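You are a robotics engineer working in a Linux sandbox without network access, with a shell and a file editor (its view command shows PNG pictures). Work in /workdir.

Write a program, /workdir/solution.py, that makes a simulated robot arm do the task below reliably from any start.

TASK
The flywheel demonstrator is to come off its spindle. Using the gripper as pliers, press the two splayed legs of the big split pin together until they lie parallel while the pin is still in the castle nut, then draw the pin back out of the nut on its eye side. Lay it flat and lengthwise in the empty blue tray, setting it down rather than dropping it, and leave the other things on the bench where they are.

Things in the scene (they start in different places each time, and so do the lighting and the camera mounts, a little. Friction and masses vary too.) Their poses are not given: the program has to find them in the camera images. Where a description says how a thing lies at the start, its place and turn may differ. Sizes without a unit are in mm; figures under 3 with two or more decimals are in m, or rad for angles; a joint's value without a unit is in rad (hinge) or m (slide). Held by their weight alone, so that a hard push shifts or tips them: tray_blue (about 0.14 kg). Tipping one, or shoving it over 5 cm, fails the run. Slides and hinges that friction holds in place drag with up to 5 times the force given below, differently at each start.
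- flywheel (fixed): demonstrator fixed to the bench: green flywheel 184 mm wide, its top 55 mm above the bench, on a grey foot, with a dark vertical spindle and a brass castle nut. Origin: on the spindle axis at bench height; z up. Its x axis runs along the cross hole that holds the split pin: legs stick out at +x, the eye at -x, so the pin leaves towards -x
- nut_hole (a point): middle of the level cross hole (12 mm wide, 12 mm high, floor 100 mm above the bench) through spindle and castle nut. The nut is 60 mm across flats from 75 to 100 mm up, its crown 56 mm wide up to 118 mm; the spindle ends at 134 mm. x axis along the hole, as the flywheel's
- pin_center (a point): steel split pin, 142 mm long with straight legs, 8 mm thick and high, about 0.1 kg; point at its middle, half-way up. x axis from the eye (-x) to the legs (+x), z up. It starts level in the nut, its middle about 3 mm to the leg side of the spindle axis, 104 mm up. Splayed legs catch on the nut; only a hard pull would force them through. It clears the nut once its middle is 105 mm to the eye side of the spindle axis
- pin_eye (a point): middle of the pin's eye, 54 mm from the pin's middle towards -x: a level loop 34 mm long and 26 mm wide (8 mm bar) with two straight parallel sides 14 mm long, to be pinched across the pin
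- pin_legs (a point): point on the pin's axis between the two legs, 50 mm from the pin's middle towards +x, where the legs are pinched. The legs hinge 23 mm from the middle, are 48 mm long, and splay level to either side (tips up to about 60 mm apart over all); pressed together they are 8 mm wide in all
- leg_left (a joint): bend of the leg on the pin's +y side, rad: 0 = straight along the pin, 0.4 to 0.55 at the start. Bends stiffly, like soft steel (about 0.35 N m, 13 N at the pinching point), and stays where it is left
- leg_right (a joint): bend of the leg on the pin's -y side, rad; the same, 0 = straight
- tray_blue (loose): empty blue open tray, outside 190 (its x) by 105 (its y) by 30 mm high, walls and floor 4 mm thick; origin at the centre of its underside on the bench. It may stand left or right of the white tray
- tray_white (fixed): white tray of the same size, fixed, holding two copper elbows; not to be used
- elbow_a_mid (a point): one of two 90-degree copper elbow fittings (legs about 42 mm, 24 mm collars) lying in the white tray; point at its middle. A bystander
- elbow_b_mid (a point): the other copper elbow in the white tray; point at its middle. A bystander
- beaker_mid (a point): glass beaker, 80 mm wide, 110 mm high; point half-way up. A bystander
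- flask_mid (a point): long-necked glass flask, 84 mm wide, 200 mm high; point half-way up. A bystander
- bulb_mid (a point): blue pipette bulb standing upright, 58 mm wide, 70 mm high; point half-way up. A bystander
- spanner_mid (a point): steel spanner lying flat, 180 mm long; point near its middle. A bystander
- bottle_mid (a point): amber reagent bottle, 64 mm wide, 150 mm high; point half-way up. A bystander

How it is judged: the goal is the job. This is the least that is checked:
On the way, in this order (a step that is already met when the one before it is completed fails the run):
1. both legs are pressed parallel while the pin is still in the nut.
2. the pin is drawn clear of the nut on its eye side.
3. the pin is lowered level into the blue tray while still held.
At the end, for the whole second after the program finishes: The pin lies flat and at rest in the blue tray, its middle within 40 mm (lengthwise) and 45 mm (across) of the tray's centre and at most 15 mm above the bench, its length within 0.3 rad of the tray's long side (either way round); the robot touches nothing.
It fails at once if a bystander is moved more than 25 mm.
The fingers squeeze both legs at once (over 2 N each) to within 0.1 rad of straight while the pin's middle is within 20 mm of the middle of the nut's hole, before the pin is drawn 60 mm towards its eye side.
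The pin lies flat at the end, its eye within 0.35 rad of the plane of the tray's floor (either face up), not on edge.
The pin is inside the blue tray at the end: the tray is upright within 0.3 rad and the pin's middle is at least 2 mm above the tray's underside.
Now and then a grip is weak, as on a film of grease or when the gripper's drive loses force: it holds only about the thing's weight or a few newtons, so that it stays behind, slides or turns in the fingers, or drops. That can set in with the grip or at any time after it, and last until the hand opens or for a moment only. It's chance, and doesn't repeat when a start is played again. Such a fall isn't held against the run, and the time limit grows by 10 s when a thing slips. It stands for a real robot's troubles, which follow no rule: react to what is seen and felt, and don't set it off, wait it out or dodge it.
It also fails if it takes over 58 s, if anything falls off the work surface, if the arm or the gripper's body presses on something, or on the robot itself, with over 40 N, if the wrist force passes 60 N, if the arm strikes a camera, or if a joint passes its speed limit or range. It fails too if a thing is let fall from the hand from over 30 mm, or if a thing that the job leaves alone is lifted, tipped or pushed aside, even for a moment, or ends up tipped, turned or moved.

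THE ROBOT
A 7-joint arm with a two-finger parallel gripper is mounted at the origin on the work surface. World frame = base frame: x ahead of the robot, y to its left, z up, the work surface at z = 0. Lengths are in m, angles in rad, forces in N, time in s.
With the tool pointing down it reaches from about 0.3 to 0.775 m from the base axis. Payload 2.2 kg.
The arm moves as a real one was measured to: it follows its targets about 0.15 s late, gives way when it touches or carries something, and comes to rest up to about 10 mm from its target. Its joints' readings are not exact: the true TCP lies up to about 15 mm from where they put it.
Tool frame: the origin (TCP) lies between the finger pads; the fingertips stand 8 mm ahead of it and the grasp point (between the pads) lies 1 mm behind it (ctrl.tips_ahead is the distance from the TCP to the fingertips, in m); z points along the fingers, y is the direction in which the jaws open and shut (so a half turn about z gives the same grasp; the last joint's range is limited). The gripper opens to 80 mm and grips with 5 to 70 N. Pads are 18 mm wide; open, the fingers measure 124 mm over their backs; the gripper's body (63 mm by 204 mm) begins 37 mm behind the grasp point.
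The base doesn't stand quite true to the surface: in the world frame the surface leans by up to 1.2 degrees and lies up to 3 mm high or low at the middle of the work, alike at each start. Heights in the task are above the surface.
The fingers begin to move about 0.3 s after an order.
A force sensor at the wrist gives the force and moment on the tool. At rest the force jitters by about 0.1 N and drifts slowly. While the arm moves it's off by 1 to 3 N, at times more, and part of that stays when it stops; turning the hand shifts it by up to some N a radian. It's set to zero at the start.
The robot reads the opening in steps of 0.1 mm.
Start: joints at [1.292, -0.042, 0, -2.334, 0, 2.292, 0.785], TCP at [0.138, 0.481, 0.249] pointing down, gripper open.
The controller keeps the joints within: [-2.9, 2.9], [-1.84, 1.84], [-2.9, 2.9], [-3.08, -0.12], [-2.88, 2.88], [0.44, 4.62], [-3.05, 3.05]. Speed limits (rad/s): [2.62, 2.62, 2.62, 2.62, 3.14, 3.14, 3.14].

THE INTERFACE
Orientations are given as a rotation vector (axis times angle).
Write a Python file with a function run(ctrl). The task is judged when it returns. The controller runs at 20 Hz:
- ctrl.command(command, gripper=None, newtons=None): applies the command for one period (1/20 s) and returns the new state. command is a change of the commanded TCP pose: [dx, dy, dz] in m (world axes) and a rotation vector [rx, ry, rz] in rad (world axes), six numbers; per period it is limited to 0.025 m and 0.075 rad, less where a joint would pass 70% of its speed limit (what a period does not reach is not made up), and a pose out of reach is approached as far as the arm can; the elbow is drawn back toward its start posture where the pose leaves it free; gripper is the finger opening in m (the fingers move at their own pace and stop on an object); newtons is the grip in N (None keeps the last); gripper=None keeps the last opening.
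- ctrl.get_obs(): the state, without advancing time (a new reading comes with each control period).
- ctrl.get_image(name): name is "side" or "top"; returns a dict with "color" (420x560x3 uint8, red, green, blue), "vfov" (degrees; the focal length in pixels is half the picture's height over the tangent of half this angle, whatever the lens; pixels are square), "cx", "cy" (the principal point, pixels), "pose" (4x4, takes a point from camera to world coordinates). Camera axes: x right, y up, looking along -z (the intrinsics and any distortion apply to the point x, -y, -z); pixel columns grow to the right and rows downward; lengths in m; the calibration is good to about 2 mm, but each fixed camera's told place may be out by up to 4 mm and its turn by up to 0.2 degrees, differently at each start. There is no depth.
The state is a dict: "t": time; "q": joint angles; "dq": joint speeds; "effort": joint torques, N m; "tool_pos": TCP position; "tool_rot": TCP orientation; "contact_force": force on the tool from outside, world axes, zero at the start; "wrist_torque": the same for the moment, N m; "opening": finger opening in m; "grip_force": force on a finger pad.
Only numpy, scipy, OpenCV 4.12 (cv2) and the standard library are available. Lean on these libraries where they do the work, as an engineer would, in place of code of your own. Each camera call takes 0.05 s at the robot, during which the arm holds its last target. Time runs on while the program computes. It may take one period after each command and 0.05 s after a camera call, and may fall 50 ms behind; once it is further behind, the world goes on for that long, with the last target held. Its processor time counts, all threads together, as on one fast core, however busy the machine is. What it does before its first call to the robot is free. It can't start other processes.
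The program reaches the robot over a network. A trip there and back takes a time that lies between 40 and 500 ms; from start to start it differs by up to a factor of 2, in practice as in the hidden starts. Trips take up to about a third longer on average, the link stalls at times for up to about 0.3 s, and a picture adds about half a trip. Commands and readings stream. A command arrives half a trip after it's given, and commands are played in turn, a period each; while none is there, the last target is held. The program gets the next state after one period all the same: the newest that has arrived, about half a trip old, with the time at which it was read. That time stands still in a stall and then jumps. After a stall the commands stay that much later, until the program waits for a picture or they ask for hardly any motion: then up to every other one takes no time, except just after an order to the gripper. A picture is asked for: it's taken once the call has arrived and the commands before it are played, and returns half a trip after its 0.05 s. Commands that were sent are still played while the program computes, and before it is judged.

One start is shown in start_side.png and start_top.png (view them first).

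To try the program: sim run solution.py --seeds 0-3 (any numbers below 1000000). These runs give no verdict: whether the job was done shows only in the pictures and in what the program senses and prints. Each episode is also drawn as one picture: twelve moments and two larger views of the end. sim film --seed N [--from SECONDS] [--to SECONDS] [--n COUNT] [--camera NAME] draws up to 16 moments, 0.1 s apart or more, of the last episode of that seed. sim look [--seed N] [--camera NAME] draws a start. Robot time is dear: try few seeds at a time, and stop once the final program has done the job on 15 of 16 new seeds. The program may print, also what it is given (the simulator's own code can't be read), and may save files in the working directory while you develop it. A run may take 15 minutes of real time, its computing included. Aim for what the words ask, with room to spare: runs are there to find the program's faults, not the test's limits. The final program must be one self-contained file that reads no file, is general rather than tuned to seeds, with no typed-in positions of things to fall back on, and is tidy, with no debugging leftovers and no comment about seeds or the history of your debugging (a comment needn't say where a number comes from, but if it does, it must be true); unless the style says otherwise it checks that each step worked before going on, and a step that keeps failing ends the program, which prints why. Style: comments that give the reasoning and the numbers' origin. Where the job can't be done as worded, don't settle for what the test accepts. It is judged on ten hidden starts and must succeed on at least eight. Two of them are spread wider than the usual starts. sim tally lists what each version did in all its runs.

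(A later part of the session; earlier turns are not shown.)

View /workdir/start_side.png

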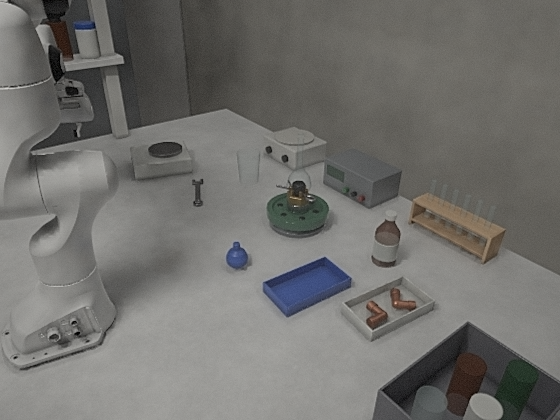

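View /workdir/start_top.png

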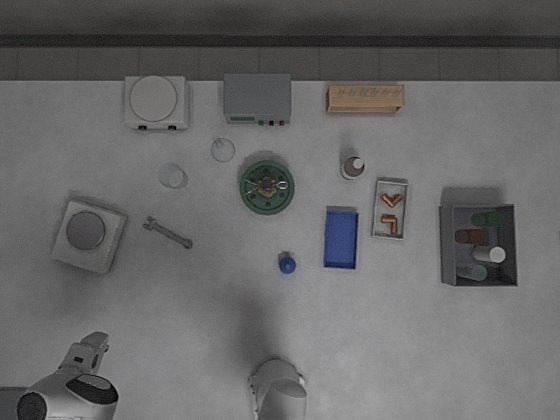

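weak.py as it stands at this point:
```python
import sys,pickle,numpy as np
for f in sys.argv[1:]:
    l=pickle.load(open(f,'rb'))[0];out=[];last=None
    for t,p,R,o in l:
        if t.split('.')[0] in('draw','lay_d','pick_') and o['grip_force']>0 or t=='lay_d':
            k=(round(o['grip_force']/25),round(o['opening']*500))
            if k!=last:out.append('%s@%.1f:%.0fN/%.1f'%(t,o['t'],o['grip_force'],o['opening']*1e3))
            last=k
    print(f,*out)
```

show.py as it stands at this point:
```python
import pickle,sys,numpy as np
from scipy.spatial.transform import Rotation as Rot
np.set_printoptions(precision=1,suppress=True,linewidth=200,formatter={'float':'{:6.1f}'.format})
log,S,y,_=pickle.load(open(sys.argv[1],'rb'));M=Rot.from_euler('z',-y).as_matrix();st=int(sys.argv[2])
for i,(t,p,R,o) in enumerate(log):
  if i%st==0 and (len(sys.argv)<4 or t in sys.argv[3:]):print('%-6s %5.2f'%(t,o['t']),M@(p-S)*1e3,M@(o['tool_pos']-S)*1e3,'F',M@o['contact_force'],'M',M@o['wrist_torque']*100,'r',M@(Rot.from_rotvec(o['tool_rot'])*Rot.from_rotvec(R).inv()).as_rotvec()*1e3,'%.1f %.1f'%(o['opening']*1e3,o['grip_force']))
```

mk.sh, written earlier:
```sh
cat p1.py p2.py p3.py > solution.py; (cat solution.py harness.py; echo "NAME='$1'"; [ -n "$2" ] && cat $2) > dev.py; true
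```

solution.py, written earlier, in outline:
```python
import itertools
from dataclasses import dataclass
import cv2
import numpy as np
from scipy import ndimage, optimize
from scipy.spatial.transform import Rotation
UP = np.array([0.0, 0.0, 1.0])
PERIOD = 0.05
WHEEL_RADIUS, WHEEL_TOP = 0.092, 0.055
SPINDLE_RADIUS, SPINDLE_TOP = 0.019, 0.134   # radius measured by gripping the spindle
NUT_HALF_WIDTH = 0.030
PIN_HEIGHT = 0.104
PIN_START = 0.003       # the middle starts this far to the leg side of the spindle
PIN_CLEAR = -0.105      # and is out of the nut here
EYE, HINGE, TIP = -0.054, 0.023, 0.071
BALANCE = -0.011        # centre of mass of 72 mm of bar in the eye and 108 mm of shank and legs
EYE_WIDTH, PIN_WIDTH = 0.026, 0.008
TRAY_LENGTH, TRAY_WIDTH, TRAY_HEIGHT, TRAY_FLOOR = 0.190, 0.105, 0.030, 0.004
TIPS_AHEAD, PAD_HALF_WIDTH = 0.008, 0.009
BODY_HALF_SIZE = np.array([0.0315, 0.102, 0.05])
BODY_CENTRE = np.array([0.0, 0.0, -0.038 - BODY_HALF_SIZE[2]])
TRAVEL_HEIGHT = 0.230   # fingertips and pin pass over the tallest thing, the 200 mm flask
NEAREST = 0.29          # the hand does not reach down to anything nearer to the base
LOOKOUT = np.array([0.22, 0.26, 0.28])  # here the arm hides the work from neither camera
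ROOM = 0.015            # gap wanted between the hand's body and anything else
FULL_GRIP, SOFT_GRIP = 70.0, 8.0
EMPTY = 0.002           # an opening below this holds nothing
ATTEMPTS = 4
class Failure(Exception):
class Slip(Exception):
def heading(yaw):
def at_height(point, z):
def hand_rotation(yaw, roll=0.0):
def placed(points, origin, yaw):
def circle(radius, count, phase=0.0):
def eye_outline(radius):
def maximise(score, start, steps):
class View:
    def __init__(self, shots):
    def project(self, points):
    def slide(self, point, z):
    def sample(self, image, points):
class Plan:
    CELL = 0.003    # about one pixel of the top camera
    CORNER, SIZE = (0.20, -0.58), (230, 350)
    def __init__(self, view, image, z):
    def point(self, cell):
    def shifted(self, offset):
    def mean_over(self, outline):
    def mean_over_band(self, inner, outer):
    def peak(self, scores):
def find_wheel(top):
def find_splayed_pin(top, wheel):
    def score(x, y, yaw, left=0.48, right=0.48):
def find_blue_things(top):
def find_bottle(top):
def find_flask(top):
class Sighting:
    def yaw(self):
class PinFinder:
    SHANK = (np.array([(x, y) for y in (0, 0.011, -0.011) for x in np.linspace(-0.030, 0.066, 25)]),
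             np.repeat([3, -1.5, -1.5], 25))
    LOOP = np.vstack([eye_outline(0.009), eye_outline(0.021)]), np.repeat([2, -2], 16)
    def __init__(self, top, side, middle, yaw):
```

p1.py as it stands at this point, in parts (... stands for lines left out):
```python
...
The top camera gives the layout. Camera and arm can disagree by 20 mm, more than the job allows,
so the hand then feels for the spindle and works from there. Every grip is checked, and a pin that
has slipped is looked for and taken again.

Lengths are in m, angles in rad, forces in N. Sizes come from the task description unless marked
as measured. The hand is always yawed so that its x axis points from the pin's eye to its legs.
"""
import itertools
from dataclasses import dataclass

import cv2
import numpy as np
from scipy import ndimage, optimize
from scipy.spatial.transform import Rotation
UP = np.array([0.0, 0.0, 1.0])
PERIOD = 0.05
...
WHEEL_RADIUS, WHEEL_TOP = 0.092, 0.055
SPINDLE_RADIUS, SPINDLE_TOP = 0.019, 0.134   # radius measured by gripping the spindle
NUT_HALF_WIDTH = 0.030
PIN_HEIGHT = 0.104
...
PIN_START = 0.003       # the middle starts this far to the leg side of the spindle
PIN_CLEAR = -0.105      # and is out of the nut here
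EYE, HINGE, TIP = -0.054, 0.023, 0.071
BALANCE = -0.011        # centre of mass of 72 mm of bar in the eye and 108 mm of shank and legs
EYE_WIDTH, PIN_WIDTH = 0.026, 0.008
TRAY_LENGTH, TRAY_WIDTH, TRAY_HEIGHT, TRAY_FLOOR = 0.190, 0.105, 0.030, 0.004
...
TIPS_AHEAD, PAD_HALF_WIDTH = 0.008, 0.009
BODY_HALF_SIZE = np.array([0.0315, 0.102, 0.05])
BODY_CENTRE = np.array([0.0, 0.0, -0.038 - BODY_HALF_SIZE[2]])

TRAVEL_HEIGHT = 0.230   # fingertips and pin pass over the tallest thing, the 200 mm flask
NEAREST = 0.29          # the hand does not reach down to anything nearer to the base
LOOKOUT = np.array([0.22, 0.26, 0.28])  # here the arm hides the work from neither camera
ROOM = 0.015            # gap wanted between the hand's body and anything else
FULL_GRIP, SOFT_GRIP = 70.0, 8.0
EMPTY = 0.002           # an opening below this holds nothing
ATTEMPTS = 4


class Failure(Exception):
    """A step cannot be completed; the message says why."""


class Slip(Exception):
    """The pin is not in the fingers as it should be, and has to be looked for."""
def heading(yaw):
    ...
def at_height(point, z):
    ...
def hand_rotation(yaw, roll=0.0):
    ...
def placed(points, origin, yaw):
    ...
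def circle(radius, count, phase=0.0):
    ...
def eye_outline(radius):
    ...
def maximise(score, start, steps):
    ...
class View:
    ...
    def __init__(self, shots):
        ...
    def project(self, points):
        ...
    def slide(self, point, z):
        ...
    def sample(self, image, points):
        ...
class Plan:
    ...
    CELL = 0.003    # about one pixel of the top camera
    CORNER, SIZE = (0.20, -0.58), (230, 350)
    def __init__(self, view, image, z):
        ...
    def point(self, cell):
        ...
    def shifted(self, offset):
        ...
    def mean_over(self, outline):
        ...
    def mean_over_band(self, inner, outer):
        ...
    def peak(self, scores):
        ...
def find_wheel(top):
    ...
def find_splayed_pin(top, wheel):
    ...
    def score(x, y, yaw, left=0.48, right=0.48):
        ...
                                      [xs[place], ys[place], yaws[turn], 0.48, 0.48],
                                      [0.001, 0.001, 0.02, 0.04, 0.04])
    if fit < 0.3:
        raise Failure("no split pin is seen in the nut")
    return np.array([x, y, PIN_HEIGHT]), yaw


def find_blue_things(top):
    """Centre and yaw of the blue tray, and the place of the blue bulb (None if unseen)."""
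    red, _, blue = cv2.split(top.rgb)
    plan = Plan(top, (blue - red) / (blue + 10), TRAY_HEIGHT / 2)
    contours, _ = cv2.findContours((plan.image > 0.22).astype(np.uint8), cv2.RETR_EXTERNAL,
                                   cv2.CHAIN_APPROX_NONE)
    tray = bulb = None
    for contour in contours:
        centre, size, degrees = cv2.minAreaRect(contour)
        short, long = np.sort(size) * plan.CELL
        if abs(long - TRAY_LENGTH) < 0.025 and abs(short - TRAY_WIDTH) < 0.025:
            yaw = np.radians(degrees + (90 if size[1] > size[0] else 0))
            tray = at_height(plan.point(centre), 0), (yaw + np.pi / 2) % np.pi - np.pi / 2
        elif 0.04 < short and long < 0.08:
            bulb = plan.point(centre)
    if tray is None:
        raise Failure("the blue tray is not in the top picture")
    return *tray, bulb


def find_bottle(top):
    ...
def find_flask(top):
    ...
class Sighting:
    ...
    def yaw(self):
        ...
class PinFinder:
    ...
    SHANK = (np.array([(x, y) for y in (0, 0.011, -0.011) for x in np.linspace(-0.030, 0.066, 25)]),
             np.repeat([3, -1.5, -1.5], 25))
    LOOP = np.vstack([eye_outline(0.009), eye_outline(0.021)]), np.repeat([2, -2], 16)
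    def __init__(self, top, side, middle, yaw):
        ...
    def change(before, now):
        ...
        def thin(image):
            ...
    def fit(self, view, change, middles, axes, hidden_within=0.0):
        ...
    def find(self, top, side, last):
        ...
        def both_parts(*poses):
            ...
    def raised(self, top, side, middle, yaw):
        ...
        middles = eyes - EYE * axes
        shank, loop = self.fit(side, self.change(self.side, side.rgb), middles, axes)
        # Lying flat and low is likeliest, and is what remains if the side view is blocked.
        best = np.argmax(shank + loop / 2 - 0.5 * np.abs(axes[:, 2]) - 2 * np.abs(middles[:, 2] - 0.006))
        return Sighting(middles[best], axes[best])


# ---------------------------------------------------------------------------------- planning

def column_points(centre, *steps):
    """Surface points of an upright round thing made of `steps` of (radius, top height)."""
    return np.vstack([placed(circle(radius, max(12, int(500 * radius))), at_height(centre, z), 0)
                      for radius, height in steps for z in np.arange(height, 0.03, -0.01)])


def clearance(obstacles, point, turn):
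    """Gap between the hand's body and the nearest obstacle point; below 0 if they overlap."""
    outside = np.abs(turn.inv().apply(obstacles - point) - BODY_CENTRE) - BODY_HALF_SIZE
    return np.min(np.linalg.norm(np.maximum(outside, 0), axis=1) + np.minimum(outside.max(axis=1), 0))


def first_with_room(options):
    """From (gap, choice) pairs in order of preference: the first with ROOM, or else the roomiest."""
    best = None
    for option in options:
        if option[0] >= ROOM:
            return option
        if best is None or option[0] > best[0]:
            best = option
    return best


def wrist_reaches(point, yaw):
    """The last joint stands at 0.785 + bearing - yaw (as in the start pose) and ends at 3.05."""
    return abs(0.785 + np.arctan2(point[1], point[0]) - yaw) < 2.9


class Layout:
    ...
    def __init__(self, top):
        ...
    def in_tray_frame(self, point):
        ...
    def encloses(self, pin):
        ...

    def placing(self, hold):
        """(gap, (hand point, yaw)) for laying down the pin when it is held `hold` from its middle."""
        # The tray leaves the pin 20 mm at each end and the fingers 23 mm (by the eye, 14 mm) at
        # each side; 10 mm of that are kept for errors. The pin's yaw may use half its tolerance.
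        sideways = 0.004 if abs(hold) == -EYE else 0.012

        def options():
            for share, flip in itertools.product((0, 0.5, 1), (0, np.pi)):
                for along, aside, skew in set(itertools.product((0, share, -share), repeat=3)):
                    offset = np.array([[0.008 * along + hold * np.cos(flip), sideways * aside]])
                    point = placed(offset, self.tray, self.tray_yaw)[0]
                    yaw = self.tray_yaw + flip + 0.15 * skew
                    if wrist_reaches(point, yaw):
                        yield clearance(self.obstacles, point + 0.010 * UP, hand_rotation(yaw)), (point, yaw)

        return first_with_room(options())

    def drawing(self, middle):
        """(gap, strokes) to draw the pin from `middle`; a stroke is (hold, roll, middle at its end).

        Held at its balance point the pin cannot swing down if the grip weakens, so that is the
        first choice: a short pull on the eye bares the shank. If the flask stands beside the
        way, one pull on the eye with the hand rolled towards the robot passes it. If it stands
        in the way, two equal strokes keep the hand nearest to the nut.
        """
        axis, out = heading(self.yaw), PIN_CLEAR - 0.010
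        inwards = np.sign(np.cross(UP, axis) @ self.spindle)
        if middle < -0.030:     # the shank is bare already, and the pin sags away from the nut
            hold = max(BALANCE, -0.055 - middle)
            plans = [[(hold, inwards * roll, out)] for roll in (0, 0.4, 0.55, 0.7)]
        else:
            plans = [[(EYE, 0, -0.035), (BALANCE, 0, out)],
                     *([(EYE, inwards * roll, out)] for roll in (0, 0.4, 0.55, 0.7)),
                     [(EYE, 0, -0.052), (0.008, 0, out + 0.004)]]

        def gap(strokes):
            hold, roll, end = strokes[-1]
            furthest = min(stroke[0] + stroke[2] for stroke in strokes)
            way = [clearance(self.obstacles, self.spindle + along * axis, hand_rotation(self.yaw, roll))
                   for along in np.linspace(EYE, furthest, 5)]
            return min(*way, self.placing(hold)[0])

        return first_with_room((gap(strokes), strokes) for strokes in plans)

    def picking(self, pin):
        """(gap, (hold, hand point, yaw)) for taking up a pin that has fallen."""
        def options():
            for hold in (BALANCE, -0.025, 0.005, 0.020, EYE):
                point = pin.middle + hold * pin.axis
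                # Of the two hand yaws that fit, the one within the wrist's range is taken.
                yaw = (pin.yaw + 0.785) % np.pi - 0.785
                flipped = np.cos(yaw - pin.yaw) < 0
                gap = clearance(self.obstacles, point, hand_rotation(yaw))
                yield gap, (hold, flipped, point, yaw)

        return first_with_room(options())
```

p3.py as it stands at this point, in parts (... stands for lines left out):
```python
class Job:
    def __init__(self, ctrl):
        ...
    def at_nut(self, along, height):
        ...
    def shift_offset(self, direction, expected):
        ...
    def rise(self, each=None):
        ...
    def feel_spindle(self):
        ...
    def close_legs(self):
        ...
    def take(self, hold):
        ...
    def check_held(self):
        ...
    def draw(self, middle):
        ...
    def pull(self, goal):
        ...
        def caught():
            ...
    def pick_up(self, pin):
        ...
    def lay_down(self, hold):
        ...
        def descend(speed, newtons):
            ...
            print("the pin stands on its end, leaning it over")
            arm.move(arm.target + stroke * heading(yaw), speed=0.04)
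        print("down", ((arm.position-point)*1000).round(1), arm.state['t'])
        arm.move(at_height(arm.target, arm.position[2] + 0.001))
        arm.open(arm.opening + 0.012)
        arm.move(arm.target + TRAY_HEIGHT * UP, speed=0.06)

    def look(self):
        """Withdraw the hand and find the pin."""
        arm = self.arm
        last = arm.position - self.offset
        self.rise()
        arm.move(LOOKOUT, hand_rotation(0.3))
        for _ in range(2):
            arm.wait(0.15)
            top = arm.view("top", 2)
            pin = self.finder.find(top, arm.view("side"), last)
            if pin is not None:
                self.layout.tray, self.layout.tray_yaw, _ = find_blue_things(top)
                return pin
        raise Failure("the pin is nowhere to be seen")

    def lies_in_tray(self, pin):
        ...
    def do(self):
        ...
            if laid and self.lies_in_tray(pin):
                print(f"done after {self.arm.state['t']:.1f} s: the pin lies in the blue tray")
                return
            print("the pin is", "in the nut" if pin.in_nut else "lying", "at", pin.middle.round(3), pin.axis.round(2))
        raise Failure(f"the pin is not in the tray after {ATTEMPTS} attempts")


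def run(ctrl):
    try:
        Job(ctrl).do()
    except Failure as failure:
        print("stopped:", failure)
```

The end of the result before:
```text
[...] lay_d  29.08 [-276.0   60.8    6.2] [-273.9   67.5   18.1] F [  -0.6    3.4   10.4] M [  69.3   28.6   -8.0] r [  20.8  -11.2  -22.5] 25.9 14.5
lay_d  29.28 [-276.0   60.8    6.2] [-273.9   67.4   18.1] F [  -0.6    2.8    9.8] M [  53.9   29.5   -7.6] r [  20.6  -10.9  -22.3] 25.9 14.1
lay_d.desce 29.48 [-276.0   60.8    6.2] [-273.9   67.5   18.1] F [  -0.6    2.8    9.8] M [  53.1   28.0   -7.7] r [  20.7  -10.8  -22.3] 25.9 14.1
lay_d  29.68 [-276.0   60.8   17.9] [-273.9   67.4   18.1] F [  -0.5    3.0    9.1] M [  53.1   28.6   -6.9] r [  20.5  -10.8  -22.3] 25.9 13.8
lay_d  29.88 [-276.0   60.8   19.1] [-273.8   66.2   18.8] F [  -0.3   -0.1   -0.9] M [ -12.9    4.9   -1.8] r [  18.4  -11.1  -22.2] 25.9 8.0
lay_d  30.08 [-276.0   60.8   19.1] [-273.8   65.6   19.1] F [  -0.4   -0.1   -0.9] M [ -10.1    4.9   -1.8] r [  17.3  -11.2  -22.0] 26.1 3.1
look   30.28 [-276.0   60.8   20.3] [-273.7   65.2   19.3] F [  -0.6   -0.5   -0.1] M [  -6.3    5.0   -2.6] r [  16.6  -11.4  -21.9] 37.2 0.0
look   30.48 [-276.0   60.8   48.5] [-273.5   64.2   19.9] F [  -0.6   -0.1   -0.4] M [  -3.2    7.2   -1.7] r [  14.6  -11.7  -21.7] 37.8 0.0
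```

```bash
cd /workdir; python3 - <<'E'
def rep(s,a,b):
    assert a in s,a
    return s.replace(a,b)
s=open('p1.py').read()
a=s.index('def first_with_room');b=s.index('def wrist_reaches')
s=s[:a]+'''def first_with_room(options, room):
    """From (gap, choice) pairs in order of preference: the first with `room`, or else the roomiest."""
    tried = []
    for option in options:
        if option[0] >= room:
            return option
        tried.append(option)
    return max(tried, key=lambda option: option[0])


'''+s[b:]
a=s.index('        def options():\n            for share, flip');b=s.index('    def drawing(')
s=s[:a]+'''        shares = (0, 0.5, -0.5, 1, -1)
        choices = sorted(itertools.product(shares, shares, shares, (0, np.pi)),
                         key=lambda choice: np.abs(choice).sum())

        def options():
            for along, aside, skew, flip in choices:
                offset = np.array([[0.008 * along + hold * np.cos(flip), sideways * aside]])
                point = placed(offset, self.tray, self.tray_yaw)[0]
                yaw = self.tray_yaw + flip + 0.15 * skew
                if wrist_reaches(point, yaw):
                    lowest = point + (TRAY_FLOOR + TIPS_AHEAD) * UP
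                    yield clearance(self.obstacles, lowest, hand_rotation(yaw)), (point, yaw)

        # The tray is far from the spindle that was felt, so the hand is less sure of its place.
        return first_with_room(options(), ROOM + 0.007)

'''+s[b:]
s=rep(s,'''        def gap(strokes):
            hold, roll, end = strokes[-1]''','''        gap_at_tray = functools.cache(lambda hold: self.placing(hold)[0])

        def gap(strokes):
            hold, roll, _ = strokes[-1]''')
s=rep(s,"min(*way, self.placing(hold)[0])","min(*way, gap_at_tray(hold))")
s=rep(s,"first_with_room((gap(strokes), strokes) for strokes in plans)","first_with_room(((gap(strokes), strokes) for strokes in plans), ROOM)")
s=rep(s,"        return first_with_room(options())\n","        return first_with_room(options(), ROOM)\n")
s=rep(s,"import itertools","import functools\nimport itertools")
s=rep(s,'''    red, _, blue = cv2.split(top.rgb)
    plan = Plan(top, (blue - red) / (blue + 10), TRAY_HEIGHT / 2)
''','''    plan = Plan(top, blueness(top), TRAY_HEIGHT / 2)
''')
s=rep(s,'''def find_blue_things(top):''','''def blueness(view):
    """About 0.5 on the tray and the bulb, about 0 on steel and on the bench, in light or shade."""
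    red, _, blue = cv2.split(view.rgb)
    return (blue - red) / (blue + 10)


def find_blue_things(top):''')
s=rep(s,'''# ---------------------------------------------------------------------------------- planning
''','''def eye_width_in_tray(top, pin):
    """Width of the eye against the tray's blue floor: 26 mm if it lies flat, 8 to 17 on its edge."""
    across = np.linspace(-0.022, 0.022, 45)
    grid = np.array(list(itertools.product(across, EYE + np.linspace(-0.004, 0.004, 5))))[:, ::-1]
    points = placed(grid, top.slide(pin.middle, TRAY_FLOOR + PIN_WIDTH / 2), pin.yaw)
    profile = top.sample(blueness(top), points).reshape(len(across), -1).mean(axis=1)
    return np.ptp(across[profile <= (profile.min() + profile.max()) / 2])


# ---------------------------------------------------------------------------------- planning
''')
open('p1.py','w').write(s)

s=open('p3.py').read()
a=s.index('    def look(self):');b=s.index('def run(ctrl)')
s=s[:a]+'''    def tip_over(self, pin):
        """Push a pin that stands on the edge of its eye over, with the closed fingertips."""
        arm, layout = self.arm, self.layout
        eye = at_height(pin.middle + EYE * pin.axis, 0)
        # From the side with more room; 24 mm is half of fingers and bar, and 6 mm to spare.
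        push = heading(layout.tray_yaw + np.pi / 2) * np.copysign(1, layout.in_tray_frame(eye)[1])
        start, end, turn = eye - 0.024 * push, eye + 0.004 * push, hand_rotation(layout.tray_yaw)
        gap = min(clearance(layout.obstacles, point + 0.012 * UP, turn) for point in (start, end))
        if gap < 0:
            raise Failure("the pin stands on its edge, and there is no room to tip it over")
        arm.fingers(0.0)
        arm.travel(start + self.offset + TRAVEL_HEIGHT * UP, turn)
        arm.hoist(self.offset[2] + 0.050, gap)
        arm.wait(0.3)
        if not arm.touch(-UP, 0.060, speed=0.04):
            raise Failure("the floor of the tray is not felt")
        # The fingertips then pass over a pin that lies flat, 8 mm high.
        arm.move(arm.position + 0.015 * UP)
        arm.move(arm.target + end - start, speed=0.05)
        arm.wait(0.2)

    def look(self):
        """Withdraw the hand; returns the pin's pose and the top picture."""
        arm = self.arm
        last = arm.position - self.offset
        self.rise()
        arm.move(LOOKOUT, hand_rotation(0.3))
        for _ in range(2):
            arm.wait(0.15)
            top = arm.view("top", 2)
            pin = self.finder.find(top, arm.view("side"), last)
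            if pin is not None:
                self.layout.tray, self.layout.tray_yaw, _ = find_blue_things(top)
                return pin, top
        raise Failure("the pin is nowhere to be seen")

    def do(self):
        self.feel_spindle()
        print("offset", (self.offset*1000).round(1))
        self.close_legs()
        pin = Sighting(self.layout.pin, self.axis, in_nut=True)
        in_place, time_limit = False, TIME_LIMIT
        for _ in range(ATTEMPTS):
            try:
                if in_place:
                    self.tip_over(pin)
                elif pin.in_nut:
                    self.lay_down(self.draw((pin.middle - self.layout.spindle) @ self.axis))
                else:
                    self.lay_down(self.pick_up(pin))
                set_down = True
            except Slip as slip:
                print(slip)
                set_down, time_limit = False, TIME_LIMIT + SLIP_ALLOWANCE
            pin, top = self.look()
            # A pin that has fallen into the tray is taken up again: it is to be set down.
            in_place = (set_down and self.layout.encloses(pin)
                        and abs(np.sin(pin.yaw - self.layout.tray_yaw)) < 0.27)
            now = self.arm.state["t"]
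            print("in tray", self.layout.in_tray_frame(pin.middle).round(3), pin.yaw - self.layout.tray_yaw, eye_width_in_tray(top, pin))
            if in_place and eye_width_in_tray(top, pin) > 0.019:
                print(f"done after {now:.1f} s: the pin lies flat in the blue tray")
                return
            state = "on its edge" if in_place else "in the nut" if pin.in_nut else "loose"
            print(f"{now:.1f} s: the pin is {state} at {pin.middle.round(3)}")
            # Tipping it over was timed at about 11 s, picking up and laying down at about 20 s.
            if set_down and now + (11 if in_place else 20) > time_limit:
                raise Failure("the pin does not lie as it should, and there is no time to mend that")
        raise Failure(f"the pin does not lie in the tray after {ATTEMPTS} attempts")


'''+s[b:]
open('p3.py','w').write(s)
s=open('p1.py').read()
s=rep(s,"ATTEMPTS = 4\n","ATTEMPTS = 4\nTIME_LIMIT, SLIP_ALLOWANCE = 58.0, 10.0\n")
open('p1.py','w').write(s)
E
sh mk.sh d; python3 - <<'E'
import sys,pickle,io,contextlib,glob
from solution import *
for f in sorted(glob.glob('log/[abc]_*')):
    l,S,y,ims=pickle.load(open(f,'rb'));V=[View([i[2] for i in ims[:2]]),View([i[2] for i in ims[2:4]])]
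    L=Layout(V[0]);F=PinFinder(*V,L.pin,L.yaw);rest=ims[-3:];T=View([i[2] for i in rest[:2]])
    with contextlib.redirect_stdout(io.StringIO()):p=F.find(T,View([rest[2][2]]),L.tray)
    print(round(eye_width_in_tray(T,p)*1e3),end=' ')
E
cat > f2.py <<'E'

_K={0.622:'flip',0.597:'flip',0.541:'edge',0.476:'nut',0.469:'pivot',0.602:'flip'}
def MODE(x):return _K[min(_K,key=lambda k:abs(k-x))]
_wr=wrist_reaches;_init=Job.__init__;_pull=Job.pull;_drawing=Layout.drawing;_ld=Job.lay_down
def _i(s,c):
    global wrist_reaches
    _init(s,c);s.mode=s.layout.mode=MODE(s.layout.spindle[0]);s.np=0;print(s.mode)
    if s.mode=='flip':wrist_reaches=lambda p,y:y>2 and _wr(p,y)
def _p(s,goal):
    s.np+=1
    if s.mode=='nut' and s.np==2:
        s.arm.move(s.arm.target-.012*s.axis);s.arm.wait(.3);s.arm.open(.05);s.arm.move(goal-.02*s.axis);s.arm.grip(70)
    _pull(s,goal)
    if s.mode=='edge' and s.np==1:
        s.arm.move(s.arm.target,hand_rotation(s.layout.yaw,-.5));s.arm.move(s.arm.target,hand_rotation(s.layout.yaw,-1.0));s.arm.wait(.5);s.arm.open(.05);s.arm.move(s.arm.target,hand_rotation(s.layout.yaw,-.5));s.arm.move(s.arm.target,hand_rotation(s.layout.yaw));s.arm.travel(s.arm.target,hand_rotation(s.layout.yaw))
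def _d(s,m):
    if s.mode=='pivot':return .05,[(EYE,0,-.115)]
    return _drawing(s,m)
def _l(s,h):
    if s.mode=='pivot' and s.np<5:
        s.np=5;s.arm.fingers(.0255,5);s.arm.wait(1.5);s.arm.fingers(0,70);s.arm.wait(.4);print('pivoted',s.arm.opening)
    _ld(s,h)
Job.__init__=_i;Job.pull=_p;Layout.drawing=_d;Job.lay_down=_l
E
sh mk.sh d f2.py; sim run dev.py --seeds 0,2,3,5,7 | grep -v printed
```

```text
26 26 22 21 25 26 25 44 9 24 25 23 10 25 23 23 26 26 24 24 seed 0: ran (40.17 s, 0.74 s of it while the program computed)
  peaks (forces smoothed over 0.04 s; joint_speed as a share of its limit): {'wrist_N': 15.68, 'joint_speed': 0.4}
    pivot
    offset [-0.2 -6.1  4.6]
    legs pressed to 6.7 mm with 29 N
    drawing with 50 mm to spare: [[-0.054, 0.0, -0.115]]
    pivoted 0.025029
    down [ 0.5 -0.4 16.5] 32.7417
    fits 0.23208536683459544 0.632997164704877
    in tray [-0.004 -0.002  0.001] -0.007755376837447231 0.025000000000000005
    done after 38.4 s: the pin lies flat in the blue tray
    /workdir/log/d_0.468_0.040.pkl
seed 2: ran (50.34 s, 0.78 s of it while the program computed)
  peaks (forces smoothed over 0.04 s; joint_speed as a share of its limit): {'wrist_N': 13.23, 'joint_speed': 0.53}
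    flip
    offset [-1.4 -4.9  8.7]
    legs pressed to 6.7 mm with 30 N
    drawing with 30 mm to spare: [[-0.054, 0.0, -0.035], [-0.011, 0.0, -0.115]]
    down [ 2.  -1.2 11.4] 32.05
    fits 0.22838578142729718 0.5780374706238554
    in tray [ 0.005 -0.004  0.01 ] -0.10887284217037882 0.008
    38.4 s: the pin is on its edge at [ 0.558 -0.246  0.01 ]
    fits 0.1973589219463154 0.601546829509776
    in tray [ 0.007 -0.005  0.012] -0.09338456389299266 0.009000000000000001
    49.0 s: the pin is on its edge at [ 0.561 -0.247  0.012]
    stopped: the pin does not lie as it should, and there is no time to mend that
    /workdir/log/d_0.626_0.052.pkl
seed 3: ran (50.8 s, 1.05 s of it while the program computed)
  peaks (forces smoothed over 0.04 s; joint_speed as a share of its limit): {'wrist_N': 18.02, 'joint_speed': 0.58}
    nut
    offset [4.  0.7 4.8]
    legs pressed to 6.7 mm with 31 N
    drawing with 77 mm to spare: [[-0.054, 0.0, -0.035], [-0.011, 0.0, -0.115]]
    grip of only 4 N, gripping again
    the pin has left the fingers
    fits 0.7276140416643496 0.5650471835938534
    in tray [-0.053  0.29   0.104] 1.6365240739416846 0.044
    31.0 s: the pin is in the nut at [0.478 0.105 0.104]
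    drawing with 78 mm to spare: [[-0.002, -0.0, -0.115]]
    down [ 0.8 -0.2 14. ] 44.4167
    fits 0.15088786173898952 0.5987337392710284
    in tray [ 0.001 -0.003  0.008] -0.05628763775466357 0.026
    done after 49.4 s: the pin lies flat in the blue tray
    /workdir/log/d_0.477_0.158.pkl
seed 5: ran (39.88 s, 0.41 s of it while the program computed)
  peaks (forces smoothed over 0.04 s; joint_speed as a share of its limit): {'wrist_N': 17.39, 'joint_speed': 0.54}
    flip
    offset [ 3.8 -3.4  7.9]
    legs pressed to 6.7 mm with 30 N
    drawing with 77 mm to spare: [[-0.054, 0.0, -0.035], [-0.011, 0.0, -0.115]]
    down [ 2.9 -1.7 10.8] 32.1333
    fits 0.056250383512998124 0.658713382633818
    in tray [0.009 0.    0.006] -3.2250971189578115 0.026000000000000002
    done after 38.5 s: the pin lies flat in the blue tray
    /workdir/log/d_0.597_0.083.pkl
seed 7: ran (51.14 s, 0.23 s of it while the program computed)
  peaks (forces smoothed over 0.04 s; joint_speed as a share of its limit): {'wrist_N': 18.05, 'joint_speed': 0.64}
    edge
    offset [ 6.1 -0.4  6.4]
    legs pressed to 6.6 mm with 25 N
    drawing with 87 mm to spare: [[-0.054, 0.0, -0.035], [-0.011, 0.0, -0.115]]
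    down [ 1.8 -0.6 14.3] 33.9917
    fits 0.1243009253769691 0.6484346799353482
    in tray [-0.014  0.001  0.011] -3.1136743300365075 0.010000000000000002
    39.0 s: the pin is on its edge at [ 0.576 -0.195  0.011]
    fits 0.14938522796439818 0.6672391788871307
    in tray [-0.013  0.005  0.023] 3.1343904137180454 0.009999999999999998
    49.8 s: the pin is on its edge at [ 0.58  -0.192  0.023]
    stopped: the pin does not lie as it should, and there is no time to mend that
    /workdir/log/d_0.541_0.112.pkl
seed 0 drawn, picture: /workdir/pics/film_41_0.png
seed 2 drawn, picture: /workdir/pics/film_41_2.png
seed 3 drawn, picture: /workdir/pics/film_41_3.png
seed 5 drawn, picture: /workdir/pics/film_41_5.png
seed 7 drawn, picture: /workdir/pics/film_41_7.png
5 run
```

```bash
cd /workdir; python3 weak.py log/d_0.477* log/a_0.477* log/b_0.562*; cat > eyes.py <<'E'
import sys,pickle,io,contextlib,glob
from solution import *
O=[]
for f in sorted(glob.glob(sys.argv[1])):
    l,S,y,ims=pickle.load(open(f,'rb'));V=[View([i[2] for i in ims[:2]]),View([i[2] for i in ims[2:4]])]
    L=Layout(V[0]);F=PinFinder(*V,L.pin,L.yaw);rest=ims[4:]
    for k in range(0,len(rest),3):
        T=View([i[2] for i in rest[k:k+2]]);Sd=View([rest[k+2][2]])
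        with contextlib.redirect_stdout(io.StringIO()):p=F.find(T,Sd,L.tray)
        if not L.encloses(p):continue
        c=T.project(L.tray);im=cv2.resize(np.clip(cv2.getRectSubPix(T.rgb.astype('u1'),(46,66),tuple(c))*1.5,0,255).astype('u1'),None,fx=4,fy=4,interpolation=cv2.INTER_CUBIC)
        cv2.drawMarker(im,tuple(((T.project(p.middle+EYE*p.axis)-c)*4+[91.5,131.5]).astype(int)),(255,0,0),0,8)
        cv2.putText(im,f[4:11]+' %.0f'%(eye_width_in_tray(T,p)*1e3),(2,14),0,.5,(255,0,0));O.append(im)
while len(O)%10:O.append(O[0]*0)
cv2.imwrite('z.png',np.vstack([np.hstack(O[i:i+10]) for i in range(0,len(O),10)])[...,::-1])
E
python3 eyes.py 'log/[abcd]_*'; python3 show.py log/d_0.541* 2 tip_o | tail -32 | cut -c1-170;  python3 show.py log/d_0.468* 3 lay_d.desce | tail -22 | cut -c1-170
```

View /workdir/z.png

```text
log/d_0.477_0.158.pkl draw@15.4:31N/6.7 draw@15.8:3N/8.0 draw.take@19.1:0N/31.0 draw.take@19.1:2N/26.1 draw.take@19.2:70N/24.9 draw.take@19.4:12N/25.8 draw.take@20.7:70N/24.8 draw.take@24.4:0N/10.0 draw.take@24.4:70N/7.2 draw@25.6:0N/8.4 draw.take@35.9:70N/7.2 lay_d@44.0:13N/7.9 lay_d@44.1:11N/7.9 lay_d@44.5:13N/7.9 lay_d@44.6:12N/7.9 lay_d@45.1:0N/9.1 lay_d@45.2:0N/12.7 lay_d@45.2:0N/16.9 lay_d@45.3:0N/18.8 lay_d@45.3:0N/19.6
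log/a_0.477_0.158.pkl draw@15.4:31N/6.7 draw@15.7:3N/8.0 draw.take@18.9:0N/31.0 draw.take@19.0:2N/26.1 draw.take@19.0:70N/24.9 draw@20.4:1N/26.2 draw.take@22.7:0N/9.2 draw.take@22.8:70N/7.2 draw.take@23.0:17N/7.8 draw.take@23.0:4N/7.9 draw.take@24.3:70N/7.2 lay_d@32.9:9N/7.9 lay_d@33.9:0N/9.1 lay_d@34.0:0N/12.7 lay_d@34.0:0N/16.9
log/b_0.562_0.218.pkl draw@14.8:32N/6.7 draw@15.1:24N/7.0 draw.take@18.3:0N/28.5 draw.take@18.3:70N/25.1 draw@19.6:38N/25.3 draw.take@22.0:29N/7.6 draw.take@22.0:70N/7.2 lay_d@27.2:37N/7.5 lay_d@27.3:0N/10.1 lay_d@27.3:0N/14.2 lay_d@27.4:0N/18.8 lay_d@27.4:0N/23.8 lay_d@27.5:0N/28.7 lay_d@27.5:0N/32.5 lay_d@27.6:0N/27.8 lay_d@27.7:0N/23.3 lay_d@27.7:0N/18.4 lay_d@27.8:0N/13.5 lay_d@27.8:0N/8.5 lay_d@27.9:0N/3.6 lay_d@27.9:0N/1.2 pick_.take@39.1:0N/8.5 pick_.take@39.2:70N/7.2 pick_.take@39.3:31N/7.6 pick_.take@39.9:7N/7.9 pick_.take@40.6:70N/7.3 lay_d@48.2:8N/7.9 lay_d.desce@49.0:13N/7.9 lay_d.desce@49.0:10N/7.9 lay_d@49.8:0N/10.1 lay_d@49.8:0N/14.1 lay_d@49.9:0N/17.8 lay_d@49.9:0N/19.2
tip_o  42.61 [-300.5 -167.9   56.4] [-300.1 -159.1   53.8] F [  -0.1   -0.6   -1.7] M [  -5.2    5.8    1.0] r [  35.3  -20.1   -8.8] 0.5 0.0
tip_o  42.71 [-300.5 -167.9   56.4] [-300.0 -161.0   53.6] F [   0.1    0.4   -0.1] M [  -0.1    4.2    0.9] r [  31.2  -23.3   -9.7] 0.5 0.0
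tip_o  42.81 [-300.5 -168.5   54.4] [-300.0 -163.4   55.5] F [  -0.0   -0.1    0.0] M [  -6.9    7.8   -0.9] r [  25.7  -26.2  -10.5] 0.5 0.0
tip_o  42.91 [-300.7 -169.5   50.4] [-299.7 -164.0   55.8] F [  -0.8    0.0   -0.2] M [  -3.9    7.8   -0.4] r [  24.3  -29.4  -11.3] 0.5 0.0
tip_o  43.01 [-300.9 -170.5   46.4] [-299.2 -163.8   55.3] F [  -0.5   -0.0   -0.1] M [  -4.5    7.5   -0.7] r [  24.7  -33.0  -12.1] 0.5 0.0
tip_o  43.11 [-301.2 -171.5   42.4] [-298.7 -163.0   53.1] F [  -1.0   -0.1    0.3] M [  -4.3    7.2   -1.1] r [  27.4  -36.7  -12.9] 0.5 0.0
tip_o  43.21 [-301.6 -172.7   38.4] [-298.6 -162.7   49.2] F [  -0.3   -0.3   -0.1] M [  -4.0    7.9    0.3] r [  29.1  -39.4  -13.8] 0.5 0.0
tip_o  43.31 [-302.1 -173.9   34.4] [-298.7 -163.3   44.7] F [  -0.8   -0.1    0.2] M [  -3.8    8.9    0.2] r [  29.0  -41.5  -14.7] 0.5 0.0
tip_o  43.36 [-302.5 -174.9   30.4] [-298.8 -163.8   42.5] F [  -0.4    0.2   -0.3] M [  -4.7    8.3   -0.6] r [  28.8  -42.1  -14.7] 0.5 0.0
tip_o  43.36 [-302.5 -174.9   30.4] [-298.8 -163.8   42.5] F [  -0.4    0.2   -0.3] M [  -4.7    8.3   -0.6] r [  28.8  -42.1  -14.7] 0.5 0.0
tip_o  43.61 [-302.5 -174.9   30.4] [-299.9 -166.8   33.8] F [  -0.6   -0.1   -0.9] M [  -5.3    9.1   -0.9] r [  28.2  -43.1  -12.9] 0.5 0.0
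tip_o  43.71 [-302.6 -175.1   26.4] [-300.1 -167.7   33.3] F [  -0.4    0.2   -0.7] M [  -4.8    9.8   -0.7] r [  27.2  -43.3  -12.8] 0.5 0.0
tip_o  43.81 [-302.7 -175.1   22.4] [-300.0 -168.3   33.5] F [  -0.1   -0.1    0.0] M [  -6.1   10.1   -0.1] r [  26.3  -43.3  -12.0] 0.5 0.0
tip_o  43.91 [-302.8 -175.0   18.4] [-299.9 -168.3   33.0] F [  -0.7   -0.2   -0.3] M [  -4.7    9.1   -0.6] r [  26.8  -43.4  -10.3] 0.5 0.0
tip_o  44.01 [-302.9 -174.9   14.4] [-300.0 -168.2   32.4] F [  -0.3    0.3   -0.2] M [  -5.5    9.6   -0.0] r [  27.5  -43.6   -8.7] 0.5 0.0
tip_o  44.11 [-303.1 -174.9   10.4] [-300.1 -167.8   30.4] F [  -0.9   -0.2    0.1] M [  -4.4    8.5   -0.9] r [  28.6  -44.0   -7.4] 0.5 0.0
tip_o  44.21 [-303.1 -174.9    6.4] [-300.3 -167.4   26.5] F [  -0.2    0.2   -0.7] M [  -5.3    9.9   -0.8] r [  29.4  -44.1   -6.2] 0.5 0.0
tip_o  44.31 [-303.2 -175.0    2.4] [-300.4 -167.2   21.8] F [   1.1    9.4   27.0] M [ 200.0  -40.2   -0.3] r [  29.5  -44.0   -5.1] 0.5 16.2
tip_o  44.41 [-303.2 -175.0    2.4] [-300.5 -167.9   21.9] F [  -0.0    3.2    9.1] M [  72.6   -6.8   -1.0] r [  28.3  -44.2   -3.5] 0.5 4.8
tip_o  44.51 [-303.2 -175.0    3.4] [-300.5 -167.9   21.8] F [   0.1    2.9   11.0] M [  65.2   -7.6    0.6] r [  28.4  -44.7   -2.3] 0.5 5.4
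tip_o  44.61 [-303.2 -175.0   11.0] [-300.5 -167.8   21.6] F [   0.3    4.0   14.6] M [  88.7  -10.3   -0.8] r [  28.6  -45.2   -1.1] 0.5 7.3
tip_o  44.71 [-303.2 -175.0   22.6] [-300.5 -167.8   21.5] F [   0.3    5.0   16.5] M [ 110.5  -14.5    0.4] r [  28.7  -45.6    0.2] 0.5 8.4
tip_o  44.81 [-303.2 -175.1   32.8] [-300.5 -167.8   21.5] F [   0.5    5.4   17.5] M [ 121.7  -15.6    0.7] r [  28.8  -45.8    1.4] 0.5 8.7
tip_o  44.91 [-303.2 -175.1   36.9] [-300.6 -168.0   21.7] F [   0.4    3.9   12.9] M [  85.7  -10.1   -0.2] r [  28.4  -45.9    2.7] 0.5 6.6
tip_o  45.01 [-301.3 -174.6   36.9] [-300.7 -168.5   22.1] F [  -0.0    1.9    3.9] M [  34.4    0.6   -0.7] r [  27.3  -45.9    3.9] 0.5 2.2
tip_o  45.11 [-296.4 -173.5   36.9] [-300.9 -169.6   23.0] F [  -0.6    0.4   -0.7] M [   2.1    9.3    0.3] r [  25.0  -45.3    5.3] 0.5 0.0
tip_o  45.21 [-289.5 -171.9   36.9] [-301.6 -173.2   26.5] F [  -0.2   -0.5   -0.6] M [  -4.4    9.7    0.1] r [  16.9  -43.7    6.2] 0.5 0.0
tip_o  45.31 [-282.7 -170.3   36.9] [-302.0 -176.1   31.0] F [  -0.2    0.3    0.6] M [  -3.0   10.9   -1.5] r [   9.1  -42.7    6.4] 0.5 0.0
tip_o  45.41 [-277.7 -169.2   36.9] [-300.9 -177.1   33.2] F [  -1.0    0.2    0.3] M [  -3.4   13.5    0.9] r [   6.0  -43.1    6.5] 0.5 0.0
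tip_o  45.51 [-275.9 -168.7   36.9] [-296.8 -177.1   32.8] F [  -1.6   -0.1   -0.8] M [  -3.6   13.3    0.5] r [   6.9  -46.0    6.6] 0.5 0.0
tip_o  45.61 [-275.9 -168.7   36.9] [-290.2 -176.2   31.5] F [  -1.9   -0.5   -0.4] M [  -3.5   11.0   -1.0] r [  10.1  -51.2    6.9] 0.5 0.0
tip_o  45.71 [-275.9 -168.7   36.9] [-283.0 -174.8   30.5] F [  -1.7   -0.5   -0.3] M [  -3.2    8.6   -0.8] r [  14.1  -55.5    7.0] 0.5 0.0
lay_d.desce 29.59 [-354.7 -255.6   79.6] [-351.1 -248.6   90.9] F [  -0.3    0.0    0.1] M [  -6.3    2.4   -0.3] r [  15.0   -8.2    7.5] 25.9 8.0
lay_d.desce 29.74 [-354.7 -255.7   75.8] [-351.2 -248.4   87.3] F [   0.1   -0.9   -0.1] M [  -7.8    1.3   -0.3] r [  15.0   -8.1    7.5] 25.9 8.0
lay_d.desce 29.89 [-354.6 -255.9   72.1] [-351.2 -248.2   83.5] F [  -0.1   -0.9   -0.4] M [  -8.0    3.0   -0.7] r [  15.0   -7.9    7.5] 25.9 8.0
lay_d.desce 30.04 [-354.5 -256.2   68.3] [-351.2 -248.1   79.8] F [  -0.7   -0.8   -0.0] M [  -8.3    2.2   -2.0] r [  15.0   -7.7    7.6] 25.9 8.0
lay_d.desce 30.15 [-354.5 -256.4   64.6] [-351.1 -248.1   77.2] F [  -0.7   -0.4    0.4] M [  -8.4    2.9    0.1] r [  15.0   -7.6    7.5] 25.9 8.0
lay_d.desce 30.34 [-354.5 -256.5   63.3] [-351.0 -248.4   72.4] F [  -0.2   -1.0   -0.4] M [  -8.2    3.4   -0.6] r [  15.1   -7.4    7.6] 25.9 8.0
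lay_d.desce 30.49 [-354.5 -256.7   59.6] [-351.0 -248.6   68.7] F [   0.0   -0.7   -0.0] M [  -9.3    1.8   -1.2] r [  15.2   -7.2    7.6] 25.9 8.0
lay_d.desce 30.64 [-354.5 -256.7   55.8] [-351.0 -249.0   65.5] F [  -0.5   -0.5   -0.3] M [  -9.0    2.0   -0.1] r [  15.2   -7.0    7.7] 25.9 8.0
lay_d.desce 30.79 [-354.5 -256.6   52.1] [-351.0 -249.3   63.9] F [  -0.0   -0.4    0.4] M [  -8.5    2.0   -0.0] r [  15.0   -7.0    7.6] 25.9 8.0
lay_d.desce 30.94 [-354.5 -256.5   48.3] [-351.1 -249.0   60.5] F [  -0.9   -0.7    0.9] M [  -8.6    2.7   -1.8] r [  15.5   -6.9    7.5] 25.9 8.0
lay_d.desce 31.09 [-354.5 -256.4   44.6] [-351.1 -248.9   56.2] F [  -0.5   -1.0   -0.1] M [  -7.9    2.6   -1.1] r [  15.8   -6.7    7.5] 25.9 8.0
lay_d.desce 31.24 [-354.5 -256.4   40.8] [-351.1 -248.9   52.3] F [   0.2   -0.9   -0.3] M [  -8.3    2.5   -0.7] r [  15.8   -6.6    7.5] 25.9 8.0
lay_d.desce 31.39 [-354.5 -256.4   37.1] [-351.1 -248.8   48.7] F [  -0.5   -0.4    0.1] M [  -8.6    2.2   -1.5] r [  15.9   -6.4    7.5] 25.9 8.0
lay_d.desce 31.54 [-354.4 -256.4   33.3] [-351.1 -248.8   45.1] F [  -0.2   -0.8    0.5] M [  -9.8    1.9   -1.7] r [  16.0   -6.3    7.5] 25.9 8.0
lay_d.desce 31.69 [-354.4 -256.4   29.6] [-351.1 -248.7   41.3] F [  -0.1   -0.2   -0.1] M [  -9.3    2.1   -0.5] r [  16.1   -6.1    7.5] 25.9 8.0
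lay_d.desce 31.84 [-354.4 -256.5   25.8] [-351.0 -248.7   37.6] F [  -0.1   -0.7   -0.1] M [ -10.4    1.7   -0.6] r [  16.3   -6.0    7.5] 25.9 8.0
lay_d.desce 31.99 [-354.4 -256.5   22.1] [-351.0 -248.7   33.9] F [  -0.2   -0.9   -0.2] M [  -8.7    1.3   -0.6] r [  16.4   -5.8    7.6] 25.9 8.0
lay_d.desce 32.14 [-354.4 -256.6   18.3] [-351.0 -248.8   30.2] F [  -0.4   -0.3    0.4] M [  -9.0    2.2   -1.2] r [  16.5   -5.7    7.6] 25.9 8.0
lay_d.desce 32.29 [-354.4 -256.6   14.6] [-351.0 -248.8   26.5] F [  -0.2   -1.2   -0.6] M [  -8.6    0.5   -0.5] r [  16.6   -5.6    7.6] 25.9 8.0
lay_d.desce 32.44 [-354.4 -256.6   10.8] [-351.0 -248.8   22.8] F [  -0.3   -0.4    0.3] M [  -8.6    1.2   -0.4] r [  16.7   -5.4    7.7] 25.9 8.0
lay_d.desce 32.59 [-354.4 -256.6    7.1] [-351.1 -249.4   21.2] F [  -0.2    1.4    6.9] M [  42.8   -0.6   -1.3] r [  16.0   -4.9    7.6] 25.9 8.7
lay_d.desce 32.74 [-354.4 -256.5    5.8] [-351.2 -249.5   21.1] F [   0.2    0.9    7.0] M [  32.6   -0.5   -1.7] r [  15.9   -4.5    7.3] 25.9 8.6
```

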